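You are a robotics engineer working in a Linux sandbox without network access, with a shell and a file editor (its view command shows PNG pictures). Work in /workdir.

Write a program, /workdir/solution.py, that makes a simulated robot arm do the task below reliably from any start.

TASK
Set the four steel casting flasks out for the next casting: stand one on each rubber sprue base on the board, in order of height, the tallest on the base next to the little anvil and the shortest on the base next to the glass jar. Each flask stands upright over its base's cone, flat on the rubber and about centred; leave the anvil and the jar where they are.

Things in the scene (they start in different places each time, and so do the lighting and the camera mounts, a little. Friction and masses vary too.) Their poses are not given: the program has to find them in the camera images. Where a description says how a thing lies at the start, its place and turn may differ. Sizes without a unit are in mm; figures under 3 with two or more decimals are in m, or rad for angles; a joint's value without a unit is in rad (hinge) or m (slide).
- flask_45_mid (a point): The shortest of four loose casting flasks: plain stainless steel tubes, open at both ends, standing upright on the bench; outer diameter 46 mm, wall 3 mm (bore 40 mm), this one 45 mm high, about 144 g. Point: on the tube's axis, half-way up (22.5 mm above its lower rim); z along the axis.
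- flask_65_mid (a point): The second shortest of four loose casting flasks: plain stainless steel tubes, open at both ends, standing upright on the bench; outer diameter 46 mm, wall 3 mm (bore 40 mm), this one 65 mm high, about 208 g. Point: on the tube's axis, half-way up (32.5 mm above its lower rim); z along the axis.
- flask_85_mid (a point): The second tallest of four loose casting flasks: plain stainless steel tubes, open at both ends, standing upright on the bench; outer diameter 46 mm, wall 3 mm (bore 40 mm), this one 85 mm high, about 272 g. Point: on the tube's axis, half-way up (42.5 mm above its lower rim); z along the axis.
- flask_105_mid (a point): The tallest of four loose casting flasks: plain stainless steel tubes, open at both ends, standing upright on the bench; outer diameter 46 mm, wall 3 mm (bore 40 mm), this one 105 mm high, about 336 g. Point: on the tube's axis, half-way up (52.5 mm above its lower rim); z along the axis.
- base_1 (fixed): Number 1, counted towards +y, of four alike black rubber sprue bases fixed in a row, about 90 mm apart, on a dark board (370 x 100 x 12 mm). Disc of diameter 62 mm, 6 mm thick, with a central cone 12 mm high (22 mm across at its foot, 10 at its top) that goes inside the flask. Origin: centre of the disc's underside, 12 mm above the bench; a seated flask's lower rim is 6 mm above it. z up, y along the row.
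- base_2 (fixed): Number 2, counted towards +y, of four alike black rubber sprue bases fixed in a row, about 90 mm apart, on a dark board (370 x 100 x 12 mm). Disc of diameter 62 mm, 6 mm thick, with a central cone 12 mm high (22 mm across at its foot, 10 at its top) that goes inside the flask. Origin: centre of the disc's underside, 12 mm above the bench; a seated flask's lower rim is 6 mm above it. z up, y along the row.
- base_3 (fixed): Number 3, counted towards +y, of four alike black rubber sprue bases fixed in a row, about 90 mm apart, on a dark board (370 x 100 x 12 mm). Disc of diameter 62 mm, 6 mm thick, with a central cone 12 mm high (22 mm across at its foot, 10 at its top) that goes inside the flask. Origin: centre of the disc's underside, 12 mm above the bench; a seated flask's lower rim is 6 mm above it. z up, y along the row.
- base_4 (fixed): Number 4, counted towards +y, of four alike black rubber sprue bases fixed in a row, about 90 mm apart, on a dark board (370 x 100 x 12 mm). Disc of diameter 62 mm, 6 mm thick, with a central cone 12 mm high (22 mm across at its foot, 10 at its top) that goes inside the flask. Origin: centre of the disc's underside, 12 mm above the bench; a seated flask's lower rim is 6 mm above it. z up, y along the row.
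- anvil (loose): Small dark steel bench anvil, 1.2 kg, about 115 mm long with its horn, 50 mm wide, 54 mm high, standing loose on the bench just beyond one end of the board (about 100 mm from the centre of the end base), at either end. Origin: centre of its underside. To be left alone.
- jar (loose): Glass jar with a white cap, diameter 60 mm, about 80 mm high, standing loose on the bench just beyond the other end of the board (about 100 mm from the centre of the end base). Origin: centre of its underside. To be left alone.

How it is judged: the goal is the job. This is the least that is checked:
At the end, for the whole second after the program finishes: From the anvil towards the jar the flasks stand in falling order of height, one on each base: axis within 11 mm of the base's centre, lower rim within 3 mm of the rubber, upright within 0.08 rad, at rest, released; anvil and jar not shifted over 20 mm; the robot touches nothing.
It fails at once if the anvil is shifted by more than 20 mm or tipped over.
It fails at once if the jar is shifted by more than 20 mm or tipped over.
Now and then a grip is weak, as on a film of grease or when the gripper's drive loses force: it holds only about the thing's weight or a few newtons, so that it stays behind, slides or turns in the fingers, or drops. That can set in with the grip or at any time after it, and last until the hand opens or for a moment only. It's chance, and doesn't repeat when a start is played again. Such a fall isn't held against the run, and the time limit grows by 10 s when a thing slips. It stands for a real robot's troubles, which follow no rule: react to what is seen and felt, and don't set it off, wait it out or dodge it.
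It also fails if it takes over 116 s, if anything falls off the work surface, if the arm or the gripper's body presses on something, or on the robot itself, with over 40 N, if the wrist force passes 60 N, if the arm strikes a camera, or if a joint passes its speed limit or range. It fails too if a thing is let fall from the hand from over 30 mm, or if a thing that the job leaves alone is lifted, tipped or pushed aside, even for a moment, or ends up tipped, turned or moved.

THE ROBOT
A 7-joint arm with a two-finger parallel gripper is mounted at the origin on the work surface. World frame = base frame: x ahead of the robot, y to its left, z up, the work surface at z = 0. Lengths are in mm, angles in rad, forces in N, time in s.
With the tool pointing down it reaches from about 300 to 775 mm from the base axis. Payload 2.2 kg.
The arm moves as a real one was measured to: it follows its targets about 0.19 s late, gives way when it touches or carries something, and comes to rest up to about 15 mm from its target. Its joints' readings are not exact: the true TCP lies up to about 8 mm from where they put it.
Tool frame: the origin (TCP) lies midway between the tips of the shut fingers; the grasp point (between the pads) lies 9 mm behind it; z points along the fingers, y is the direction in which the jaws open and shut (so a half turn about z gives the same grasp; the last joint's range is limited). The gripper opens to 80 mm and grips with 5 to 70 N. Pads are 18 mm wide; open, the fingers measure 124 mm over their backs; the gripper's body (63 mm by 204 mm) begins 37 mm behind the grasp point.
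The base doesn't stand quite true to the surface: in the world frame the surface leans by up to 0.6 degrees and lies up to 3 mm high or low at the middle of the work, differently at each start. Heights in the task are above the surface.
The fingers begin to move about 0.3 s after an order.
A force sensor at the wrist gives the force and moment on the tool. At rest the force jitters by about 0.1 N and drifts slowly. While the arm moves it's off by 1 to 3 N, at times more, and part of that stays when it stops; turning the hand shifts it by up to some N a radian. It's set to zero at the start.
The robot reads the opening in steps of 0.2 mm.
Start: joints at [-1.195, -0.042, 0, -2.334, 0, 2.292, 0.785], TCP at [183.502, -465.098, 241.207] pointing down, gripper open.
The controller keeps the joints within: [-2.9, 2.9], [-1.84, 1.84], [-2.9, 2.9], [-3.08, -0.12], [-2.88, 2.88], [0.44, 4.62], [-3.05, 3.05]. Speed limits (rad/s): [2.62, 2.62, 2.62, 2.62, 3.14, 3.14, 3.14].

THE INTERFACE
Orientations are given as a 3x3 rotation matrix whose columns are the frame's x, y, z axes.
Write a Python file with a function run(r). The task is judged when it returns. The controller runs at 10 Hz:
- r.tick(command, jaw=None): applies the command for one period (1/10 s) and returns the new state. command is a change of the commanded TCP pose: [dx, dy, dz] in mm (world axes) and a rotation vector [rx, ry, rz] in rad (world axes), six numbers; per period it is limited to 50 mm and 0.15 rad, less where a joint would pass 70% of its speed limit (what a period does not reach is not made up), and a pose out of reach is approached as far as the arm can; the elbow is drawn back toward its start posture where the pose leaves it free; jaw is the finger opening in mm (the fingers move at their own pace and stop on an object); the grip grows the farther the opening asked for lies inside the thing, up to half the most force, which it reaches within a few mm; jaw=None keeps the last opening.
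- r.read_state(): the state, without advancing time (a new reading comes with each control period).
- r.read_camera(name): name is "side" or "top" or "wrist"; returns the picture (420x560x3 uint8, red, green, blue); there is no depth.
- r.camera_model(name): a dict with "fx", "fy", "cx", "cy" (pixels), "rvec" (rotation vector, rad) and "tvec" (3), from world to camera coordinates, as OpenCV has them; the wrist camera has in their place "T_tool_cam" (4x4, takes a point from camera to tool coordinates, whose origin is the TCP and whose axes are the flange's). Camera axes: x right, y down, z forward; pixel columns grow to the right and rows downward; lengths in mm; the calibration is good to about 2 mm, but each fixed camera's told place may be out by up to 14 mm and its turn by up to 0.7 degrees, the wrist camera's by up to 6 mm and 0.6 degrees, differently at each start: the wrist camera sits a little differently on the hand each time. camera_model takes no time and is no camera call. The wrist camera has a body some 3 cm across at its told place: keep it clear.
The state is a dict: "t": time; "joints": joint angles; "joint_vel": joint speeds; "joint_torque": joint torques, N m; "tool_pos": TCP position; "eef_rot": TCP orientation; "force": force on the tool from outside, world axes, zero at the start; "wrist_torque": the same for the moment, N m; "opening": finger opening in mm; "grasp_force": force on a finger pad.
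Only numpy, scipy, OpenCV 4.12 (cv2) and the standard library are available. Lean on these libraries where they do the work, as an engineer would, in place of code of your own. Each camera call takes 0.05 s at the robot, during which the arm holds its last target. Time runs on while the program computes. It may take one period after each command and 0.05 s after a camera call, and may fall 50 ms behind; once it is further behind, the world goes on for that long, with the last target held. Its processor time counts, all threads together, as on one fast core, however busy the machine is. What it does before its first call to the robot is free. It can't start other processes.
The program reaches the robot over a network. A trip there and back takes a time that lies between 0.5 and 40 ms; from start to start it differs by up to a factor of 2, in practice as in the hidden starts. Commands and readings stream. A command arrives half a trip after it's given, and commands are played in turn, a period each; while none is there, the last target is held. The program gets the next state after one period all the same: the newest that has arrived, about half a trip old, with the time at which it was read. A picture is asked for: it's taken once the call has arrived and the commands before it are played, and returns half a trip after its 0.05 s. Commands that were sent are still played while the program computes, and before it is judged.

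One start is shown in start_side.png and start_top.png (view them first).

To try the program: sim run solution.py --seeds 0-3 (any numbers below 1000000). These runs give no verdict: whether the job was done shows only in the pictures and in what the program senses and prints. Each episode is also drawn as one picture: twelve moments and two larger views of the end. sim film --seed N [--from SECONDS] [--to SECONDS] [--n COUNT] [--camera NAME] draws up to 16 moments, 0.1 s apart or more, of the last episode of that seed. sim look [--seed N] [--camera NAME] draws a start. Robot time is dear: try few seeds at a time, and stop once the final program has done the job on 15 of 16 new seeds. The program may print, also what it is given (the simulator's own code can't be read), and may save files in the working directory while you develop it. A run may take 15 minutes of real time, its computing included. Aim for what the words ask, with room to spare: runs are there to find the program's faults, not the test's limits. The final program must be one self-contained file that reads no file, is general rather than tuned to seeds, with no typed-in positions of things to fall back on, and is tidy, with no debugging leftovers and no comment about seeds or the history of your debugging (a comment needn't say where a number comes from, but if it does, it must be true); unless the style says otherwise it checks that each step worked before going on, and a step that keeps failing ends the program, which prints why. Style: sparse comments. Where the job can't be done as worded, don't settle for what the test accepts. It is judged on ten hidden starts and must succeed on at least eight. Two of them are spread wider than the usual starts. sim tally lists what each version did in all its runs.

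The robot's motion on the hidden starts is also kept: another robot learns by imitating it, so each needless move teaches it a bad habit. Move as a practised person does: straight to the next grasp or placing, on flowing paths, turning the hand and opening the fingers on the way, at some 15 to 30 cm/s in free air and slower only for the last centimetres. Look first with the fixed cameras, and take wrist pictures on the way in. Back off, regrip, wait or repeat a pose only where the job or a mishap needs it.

View /workdir/start_side.png

View /workdir/start_top.png

```bash
cd /workdir; ls -la; sim --help; sim run --help; sim look --help; nproc; python3 -c "import cv2,scipy,numpy;print(cv2.__version__,scipy.__version__,numpy.__version__)"
```

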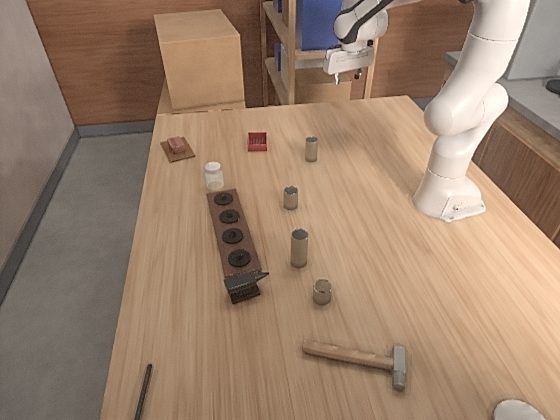

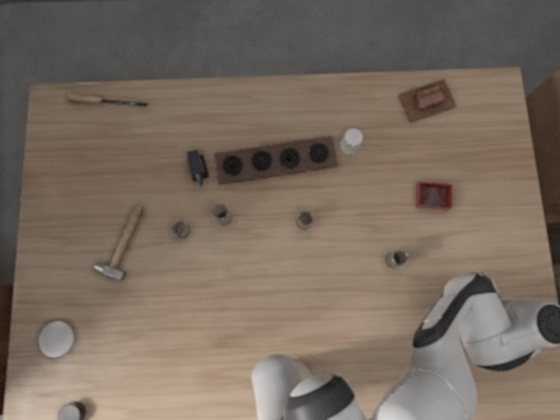

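```text
total 592
drwxr-xr-x  3 agent agent   4096 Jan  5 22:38 .
drwxr-xr-x 23 root  root    4096 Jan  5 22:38 ..
drwxr-xr-x  2 agent agent   4096 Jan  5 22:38 pics
-rw-r--r--  1 agent agent 317956 Jan  1  1970 start_side.png
-rw-r--r--  1 agent agent 273357 Jan  1  1970 start_top.png
usage: sim [-h] {run,look,film,tally} ...

positional arguments:
  {run,look,film,tally}

options:
  -h, --help            show this help message and exit
usage: sim run [-h] [--seeds SEEDS] [--film] program

positional arguments:
  program

options:
  -h, --help     show this help message and exit
  --seeds SEEDS
  --film
usage: sim look [-h] [--seed SEED] [--camera CAMERA]

options:
  -h, --help       show this help message and exit
  --seed SEED
  --camera CAMERA
4
4.12.0 1.16.1 2.3.5
```

```bash
cd /workdir; ls -la . pics; sim tally; for s in 1 2 3 4 5 6; do sim look --seed $s; done; sim look --seed 1 --camera wrist; ls pics
```

```text
.:
total 592
drwxr-xr-x  3 agent agent   4096 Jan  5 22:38 .
drwxr-xr-x 23 root  root    4096 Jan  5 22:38 ..
drwxr-xr-x  2 agent agent   4096 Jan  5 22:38 pics
-rw-r--r--  1 agent agent 317956 Jan  1  1970 start_side.png
-rw-r--r--  1 agent agent 273357 Jan  1  1970 start_top.png

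pics:
total 8
drwxr-xr-x 2 agent agent 4096 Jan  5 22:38 .
drwxr-xr-x 3 agent agent 4096 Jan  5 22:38 ..
no runs yet
picture: /workdir/pics/look_1.png
picture: /workdir/pics/look_2.png
picture: /workdir/pics/look_3.png
picture: /workdir/pics/look_4.png
picture: /workdir/pics/look_5.png
picture: /workdir/pics/look_6.png
picture: /workdir/pics/look_7.png
look_1.png
look_2.png
look_3.png
look_4.png
look_5.png
look_6.png
look_7.png
```

```bash
cd /workdir; python3 -c "
import cv2,numpy as np
I=[cv2.imread(f'pics/look_{i}.png') for i in range(1,8)]
print([i.shape for i in I])"
```

View /workdir/pics/look_1.png

```text
[(420, 560, 3), (420, 560, 3), (420, 560, 3), (420, 560, 3), (420, 560, 3), (420, 560, 3), (420, 560, 3)]
```

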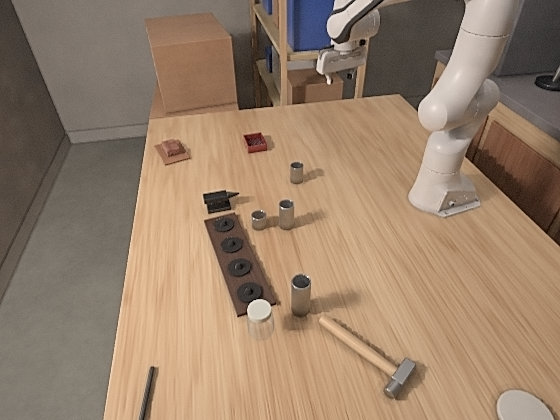

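```bash
cd /workdir; mkdir -p data; cat > cap.py <<'E'
import numpy as np, pickle, os, time
def run(r):
    d={'state':r.read_state()}
    for n in ('side','top','wrist'):
        d[n]=r.read_camera(n); d[n+'_m']=r.camera_model(n)
    d['side2']=r.read_camera('side');d['top2']=r.read_camera('top')
    name='data/cap_%d.pkl'%int(abs(d['side_m']['tvec'][0])*1e4)
    pickle.dump(d,open(name,'wb'))
    print(name)
    print({k:v for k,v in d.items() if k.endswith('_m') or k=='state'})
E
time sim run cap.py --seeds 0-1; ls data pics
```

```text
seed 0: ran (1.74 s)
  peaks (forces smoothed over 0.04 s; joint_speed as a share of its limit): {'wrist_N': 0.06, 'joint_speed': 0.0}
  printed:
    data/cap_4998431.pkl
    {'state': {'t': 0.0, 'joints': array([-1.19510103e+00, -4.24971385e-02,  1.02011962e-04, -2.33569979e+00,
           -9.69418376e-08,  2.29245561e+00,  7.85401910e-01]), 'joint_vel': array([-0.00160445, -0.00069168, -0.00136802, -0.00010668,  0.00072907,
            0.00264725,  0.00014508]), 'joint_torque': array([ -0.07963727, -26.60045382,  -0.07400094,  20.91111464,
             0.46710474,   2.30982389,   0.03653216]), 'tool_pos': array([ 183.31158636, -464.61320527,  240.94919465]), 'eef_rot': array([[ 3.67009621e-01, -9.30217104e-01, -2.78274026e-04],
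           [-9.30216846e-01, -3.67009727e-01,  6.93292137e-04],
           [-7.47041478e-04,  4.41030177e-06, -9.99999721e-01]]), 'force': array([0., 0., 0.]), 'wrist_torque': array([-0.0032534 , -0.00210442, -0.00489363]), 'grasp_force': 0.0, 'opening': 80.494}, 'side_m': {'fx': 387.4943947739036, 'fy': 387.4943947739036, 'cx': 278.6634932777159, 'cy': 205.86471485495198, 'rvec': array([ 0.19899541,  2.75539188, -1.30101473]), 'tvec': array([ 499.84319386,    5.93847745, 1243.0139549 ])}, 'top_m': {'fx': 447.4707491433867, 'fy': 447.4707491433867, 'cx': 281.1431317367431, 'cy': 201.70114962800488, 'rvec': array([ 2.10232498, -2.13080227,  0.2046489 ]), 'tvec': array([-3.09590815e-01,  5.13225910e+02,  1.23798776e+03])}, 'wrist_m': {'fx': 464.3881622223441, 'fy': 464.3881622223441, 'cx': 286.72550227218727, 'cy': 215.018290032103, 'T_tool_cam': array([[-1.14185117e-03, -9.36894944e-01, -3.49609154e-01,
             7.59960338e+01],
           [ 9.99998627e-01, -1.48963547e-03,  7.25903004e-04,
            -1.76903653e+01],
           [-1.20088505e-03, -3.49607845e-01,  9.36895358e-01,
            -9.24001108e+01],
           [ 0.00000000e+00,  0.00000000e+00,  0.00000000e+00,
             1.00000000e+00]])}}
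seed 1: ran (1.75 s)
  peaks (forces smoothed over 0.04 s; joint_speed as a share of its limit): {'wrist_N': 0.05, 'joint_speed': 0.0}
  printed:
    data/cap_4928107.pkl
    {'state': {'t': 0.0, 'joints': array([-1.19509987e+00, -4.24985132e-02,  1.00273379e-04, -2.33570322e+00,
            2.65053757e-07,  2.29246076e+00,  7.85399396e-01]), 'joint_vel': array([-0.00133813, -0.00035953,  0.00170872,  0.00093275,  0.00077561,
            0.00141999,  0.00065712]), 'joint_torque': array([  0.19082905, -26.62569388,   0.2150612 ,  20.92243764,
             0.49348153,   2.3175559 ,   0.03594879]), 'tool_pos': array([ 183.31130655, -464.6131498 ,  240.94885788]), 'eef_rot': array([[ 3.67011206e-01, -9.30216479e-01, -2.76816064e-04],
           [-9.30216223e-01, -3.67011311e-01,  6.90539342e-04],
           [-7.43945702e-04,  4.06311721e-06, -9.99999723e-01]]), 'force': array([0., 0., 0.]), 'wrist_torque': array([ 0.00482909, -0.01104873,  0.00326888]), 'grasp_force': 0.0, 'opening': 80.494}, 'side_m': {'fx': 387.4943947739036, 'fy': 387.4943947739036, 'cx': 278.6634932777159, 'cy': 205.86471485495198, 'rvec': array([ 0.26716717,  2.75762903, -1.31269465]), 'tvec': array([ 492.81072661,  -19.5803165 , 1265.38418858])}, 'top_m': {'fx': 447.4707491433867, 'fy': 447.4707491433867, 'cx': 281.1431317367431, 'cy': 201.70114962800488, 'rvec': array([ 2.0710059 , -2.1561076 ,  0.19747542]), 'tvec': array([  39.1965766 ,  498.21480804, 1255.0123948 ])}, 'wrist_m': {'fx': 464.3881622223441, 'fy': 464.3881622223441, 'cx': 286.72550227218727, 'cy': 215.018290032103, 'T_tool_cam': array([[-1.14185117e-03, -9.36894944e-01, -3.49609154e-01,
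             7.59959977e+01],
           [ 9.99998627e-01, -1.48963547e-03,  7.25903004e-04,
            -1.76891287e+01],
           [-1.20088505e-03, -3.49607845e-01,  9.36895358e-01,
            -9.24009741e+01],
           [ 0.00000000e+00,  0.00000000e+00,  0.00000000e+00,
             1.00000000e+00]])}}
2 run
data:
cap_4928107.pkl
cap_4998431.pkl

pics:
look_1.png
look_2.png
look_3.png
look_4.png
look_5.png
look_6.png
look_7.png

real	0m3.303s
user	0m0.015s
sys	0m0.019s
```

```bash
cd /workdir; mv data/cap_4998431.pkl data/s0.pkl; mv data/cap_4928107.pkl data/s1.pkl; cat > cap.py <<'E'
import pickle
def run(r):
    d={'state':r.read_state()}
    for n in ('side','top'):
        d[n]=r.read_camera(n); d[n+'_m']=r.camera_model(n)
    pickle.dump(d,open('data/cap.pkl','wb'))
E
for s in $(seq 2 29); do sim run cap.py --seeds $s | head -1; mv data/cap.pkl data/s$s.pkl; done
cat > mont.py <<'E'
import pickle,cv2,numpy as np
for cam in ('top','side'):
  for k in range(2):
    I=[pickle.load(open(f'data/s{s}.pkl','rb'))[cam][:,:,::-1] for s in range(12*k,12*k+12)]
    I=[i[40:340] if cam=='top' else i[100:400,50:] for i in I]
    cv2.imwrite(f'm_{cam}{k}.png',np.vstack([np.hstack(I[3*j:3*j+3]) for j in range(4)]))
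E
python3 mont.py
```

View /workdir/m_top0.png

View /workdir/m_side0.png

View /workdir/m_top1.png

View /workdir/m_side1.png

```text
seed 2: ran (1.48 s)
seed 3: ran (1.48 s)
seed 4: ran (1.48 s)
seed 5: ran (1.47 s)
seed 6: ran (1.48 s)
seed 7: ran (1.48 s)
seed 8: ran (1.48 s)
seed 9: ran (1.46 s)
seed 10: ran (1.48 s)
seed 11: ran (1.46 s)
seed 12: ran (1.46 s)
seed 13: ran (1.48 s)
seed 14: ran (1.46 s)
seed 15: ran (1.48 s)
seed 16: ran (1.48 s)
seed 17: ran (1.47 s)
seed 18: ran (1.47 s)
seed 19: ran (1.46 s)
seed 20: ran (1.48 s)
seed 21: ran (1.46 s)
seed 22: ran (1.48 s)
seed 23: ran (1.48 s)
seed 24: ran (1.48 s)
seed 25: ran (1.47 s)
seed 26: ran (1.47 s)
seed 27: ran (1.47 s)
seed 28: ran (1.46 s)
seed 29: ran (1.47 s)
```

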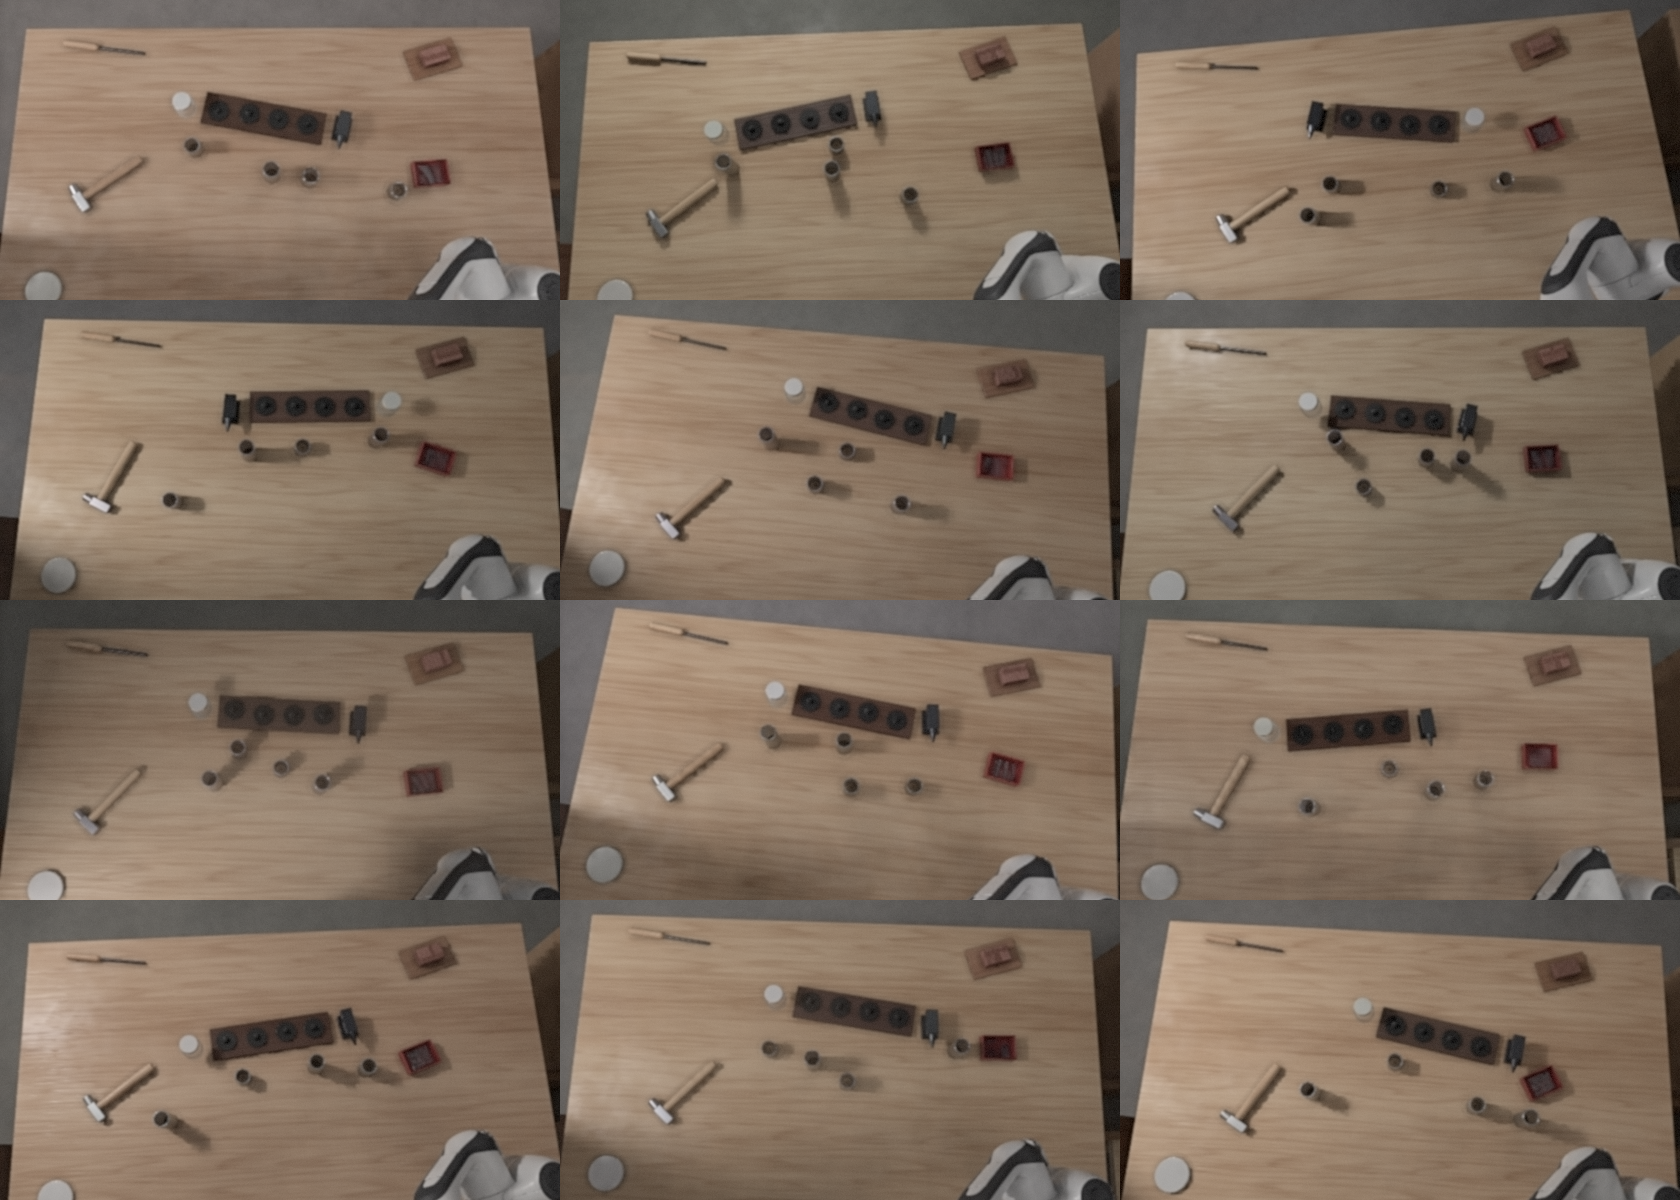

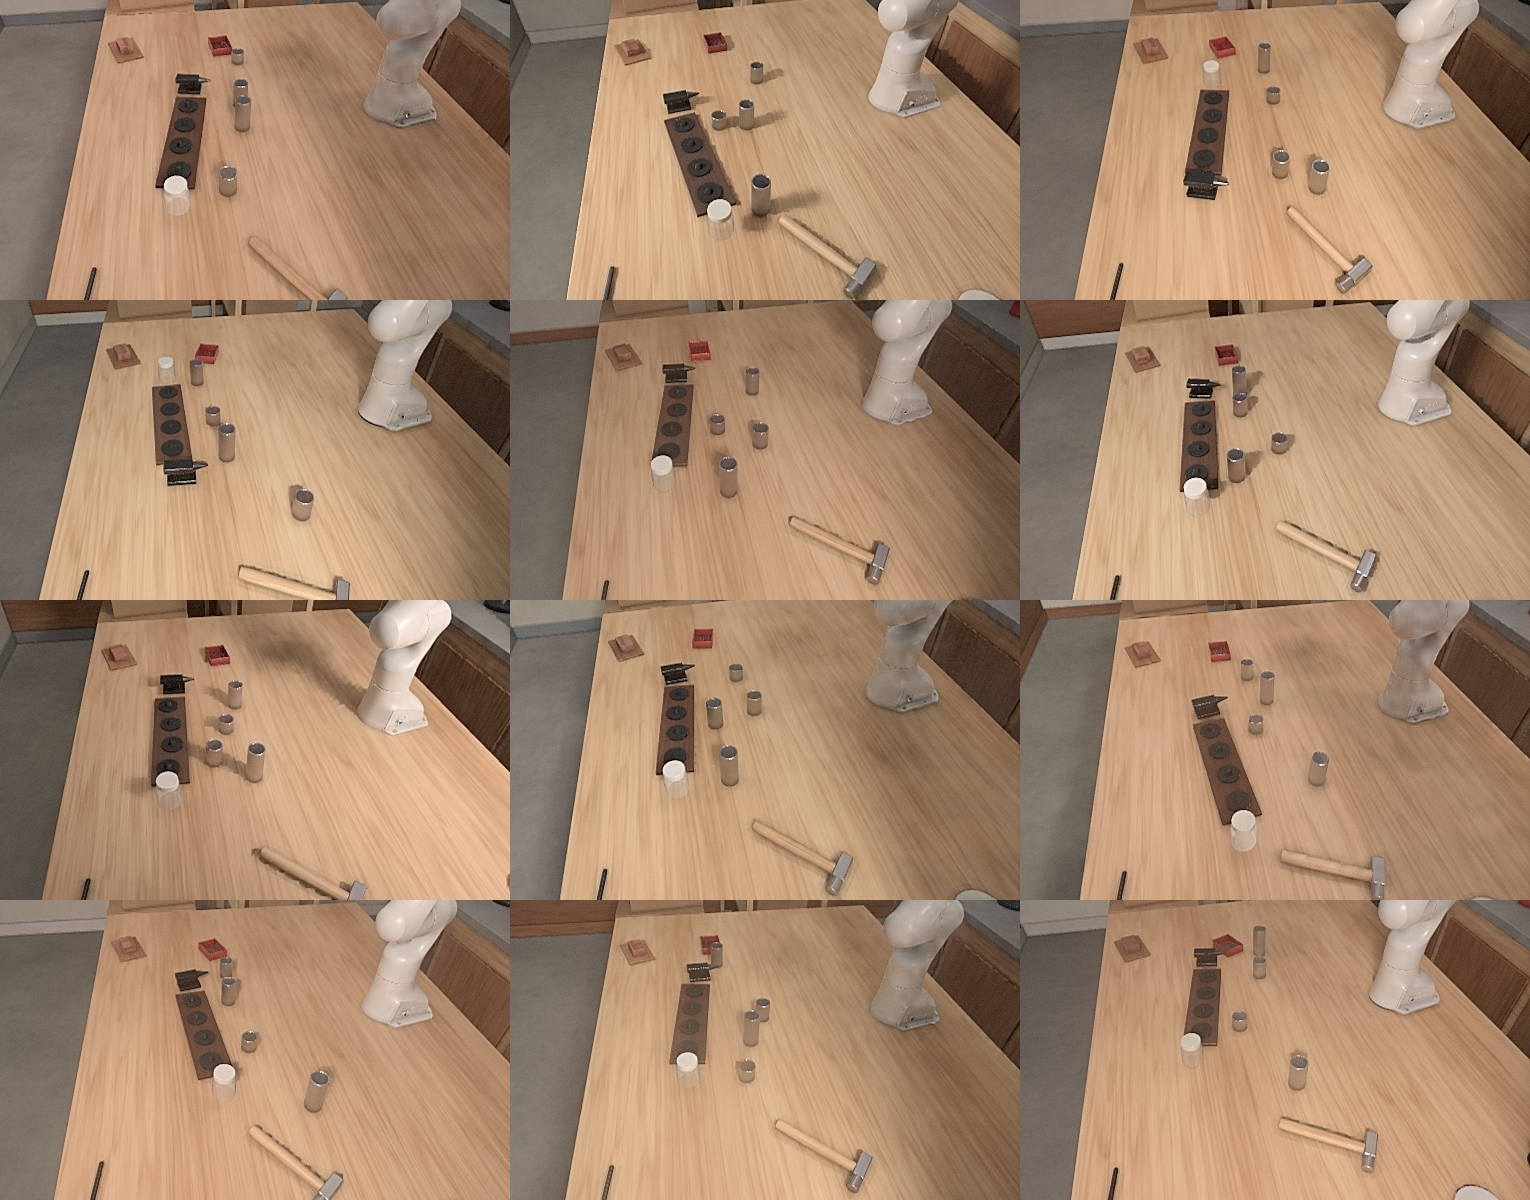

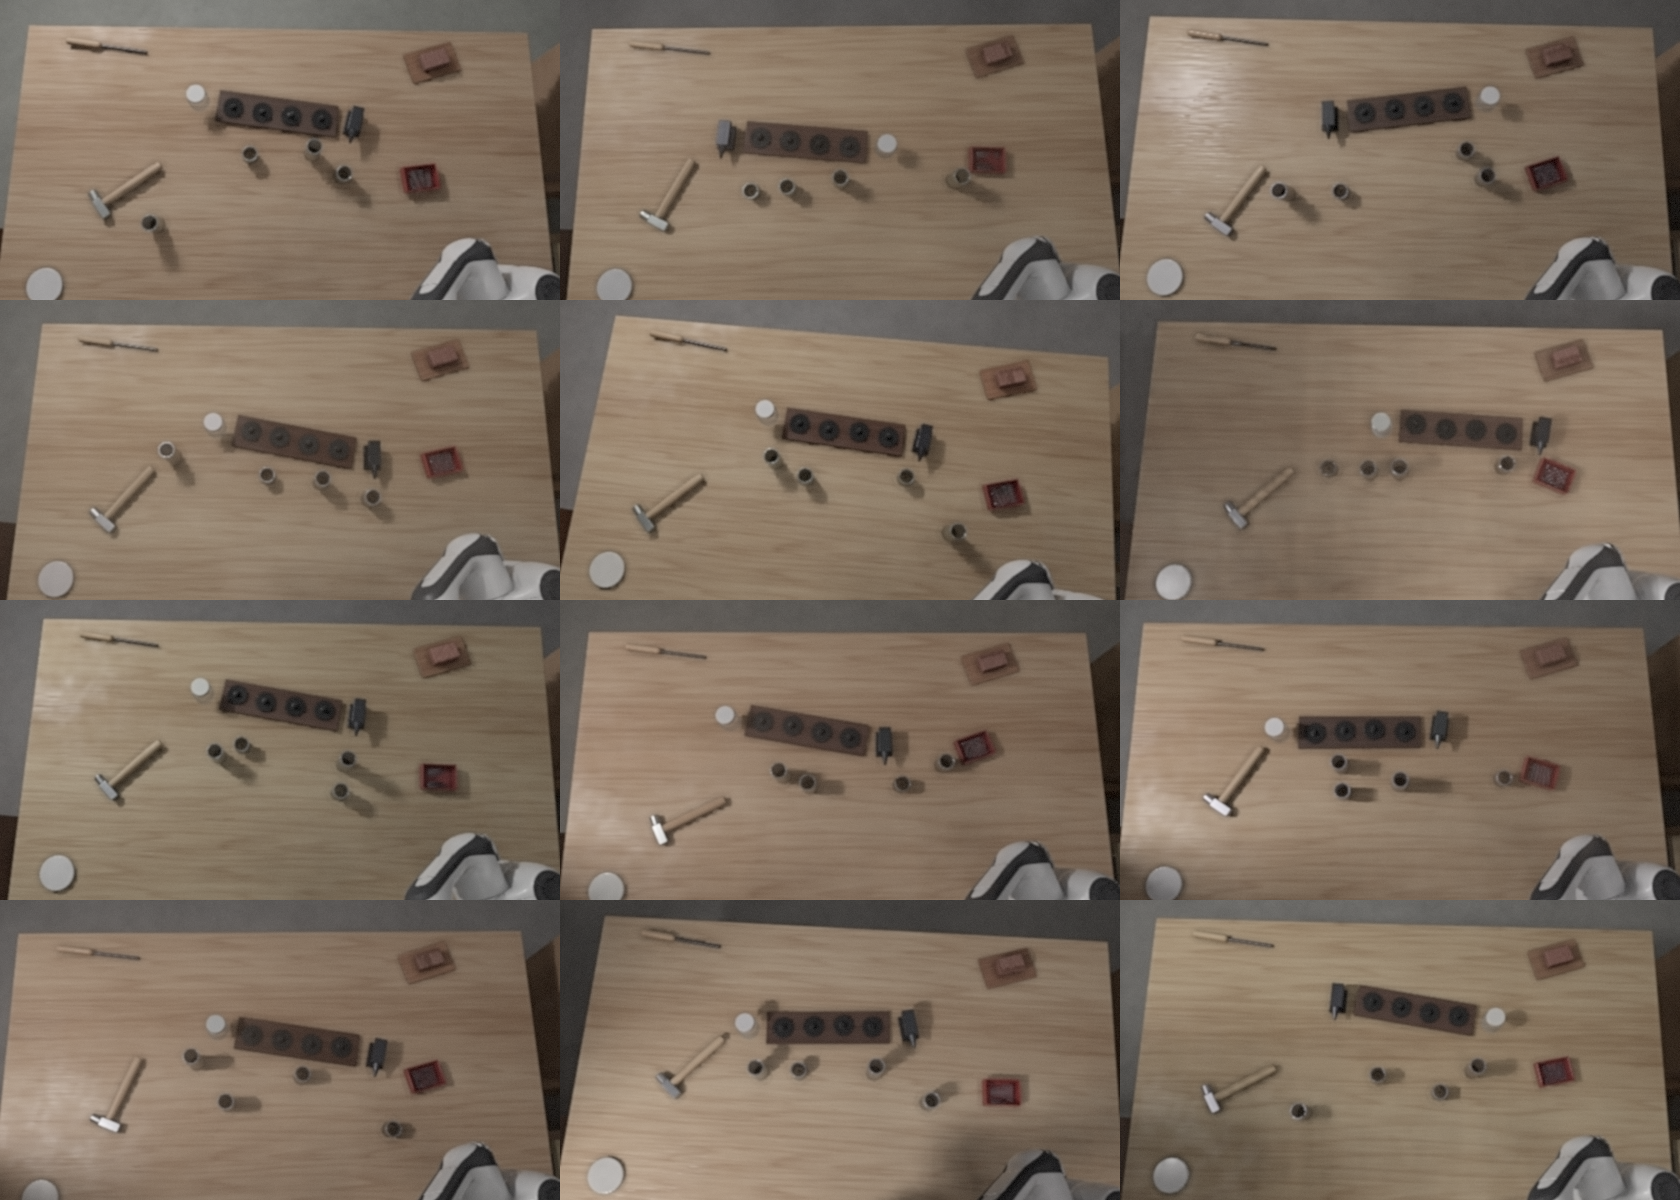

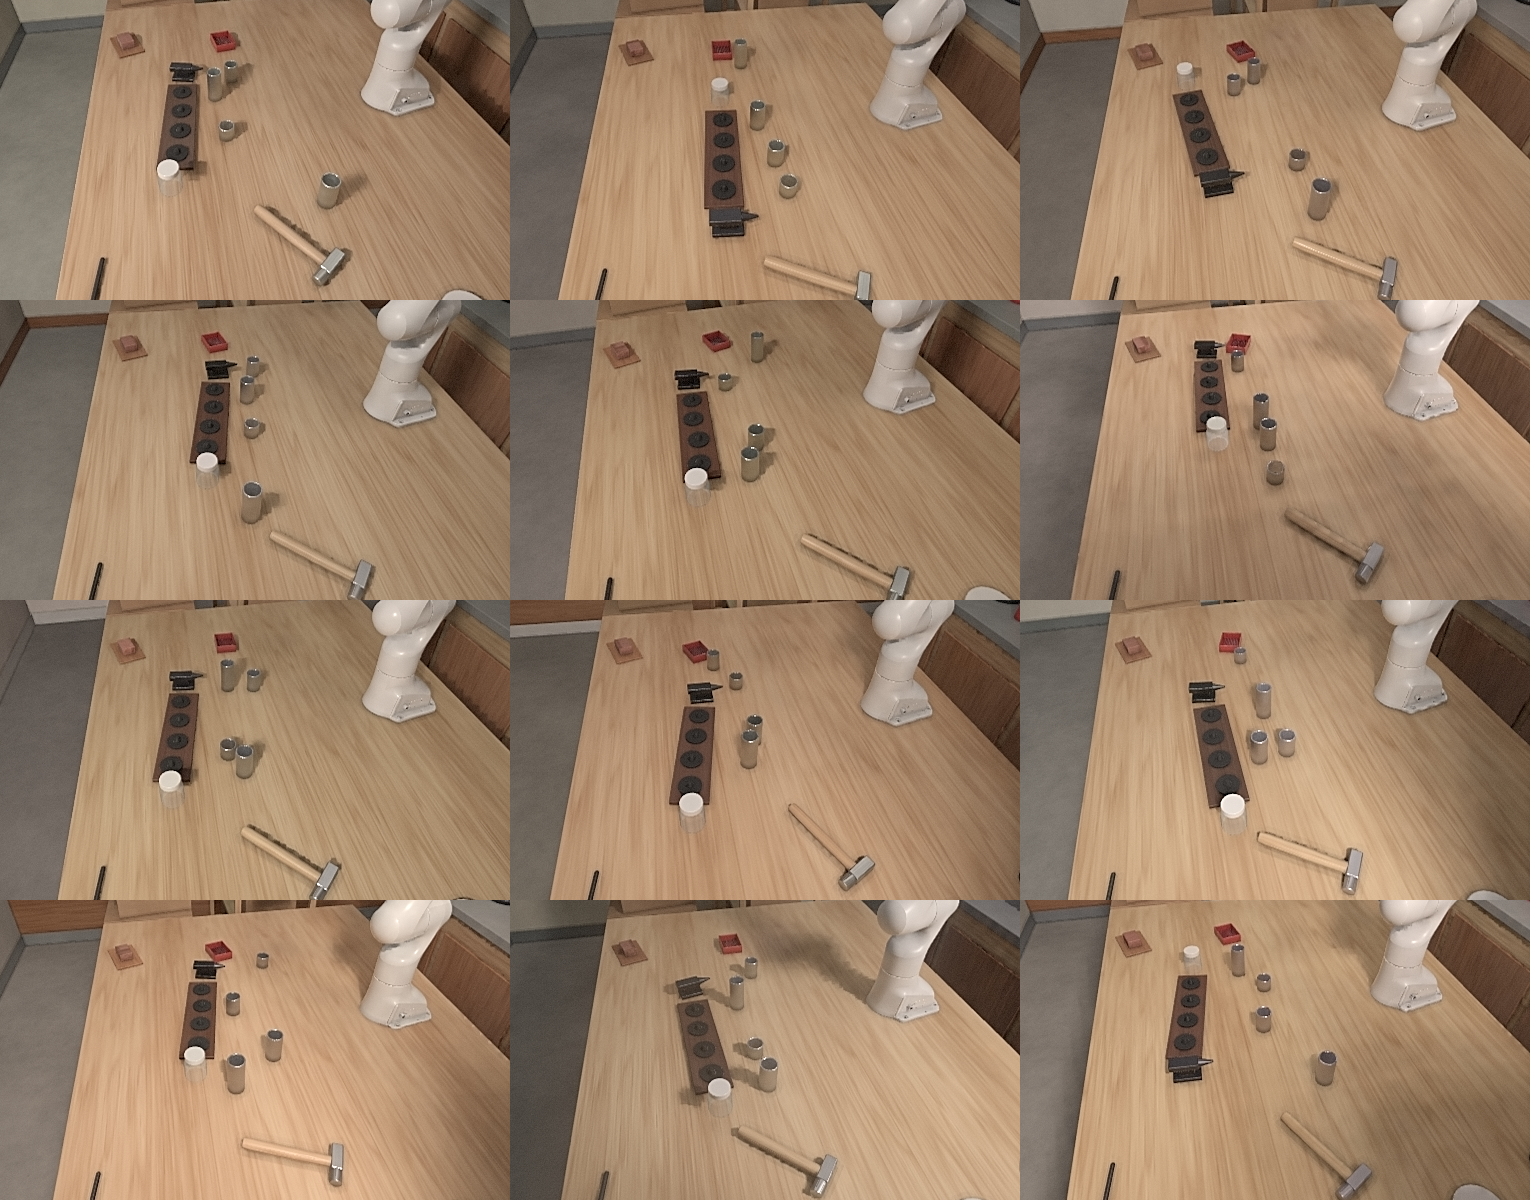

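```bash
cd /workdir; cat > z.py <<'E'
import pickle,cv2,numpy as np
rows=[]
for s in (0,17,19):
    d=pickle.load(open(f'data/s{s}.pkl','rb'))
    a=cv2.resize(d['top'][120:260,160:450,::-1],None,fx=3,fy=3,interpolation=cv2.INTER_CUBIC)
    b=cv2.resize(d['side'][140:280,180:350,::-1],None,fx=3,fy=3,interpolation=cv2.INTER_CUBIC)
    rows.append(np.hstack([a,b]))
    for c in ('top','side'):
        m=d[c+'_m'];R=cv2.Rodrigues(m['rvec'])[0];print(c,-R.T@m['tvec'])
cv2.imwrite('z.png',np.vstack(rows))
cv2.imwrite('w.png',np.hstack([pickle.load(open(f'data/s{s}.pkl','rb'))['wrist'][:,:,::-1] for s in (0,1)]))
E
python3 z.py
```

View /workdir/z.png

View /workdir/w.png

```text
top [ 261.78033512  -10.11997379 1314.29953045]
side [660.6657201  865.6686656  780.44906543]
top [ 268.79721232   12.5723318  1318.9138523 ]
side [648.92482154 856.72515039 790.74966369]
top [ 268.34363689   -1.60757289 1323.79927312]
side [656.56587239 867.71857993 806.11745453]
```

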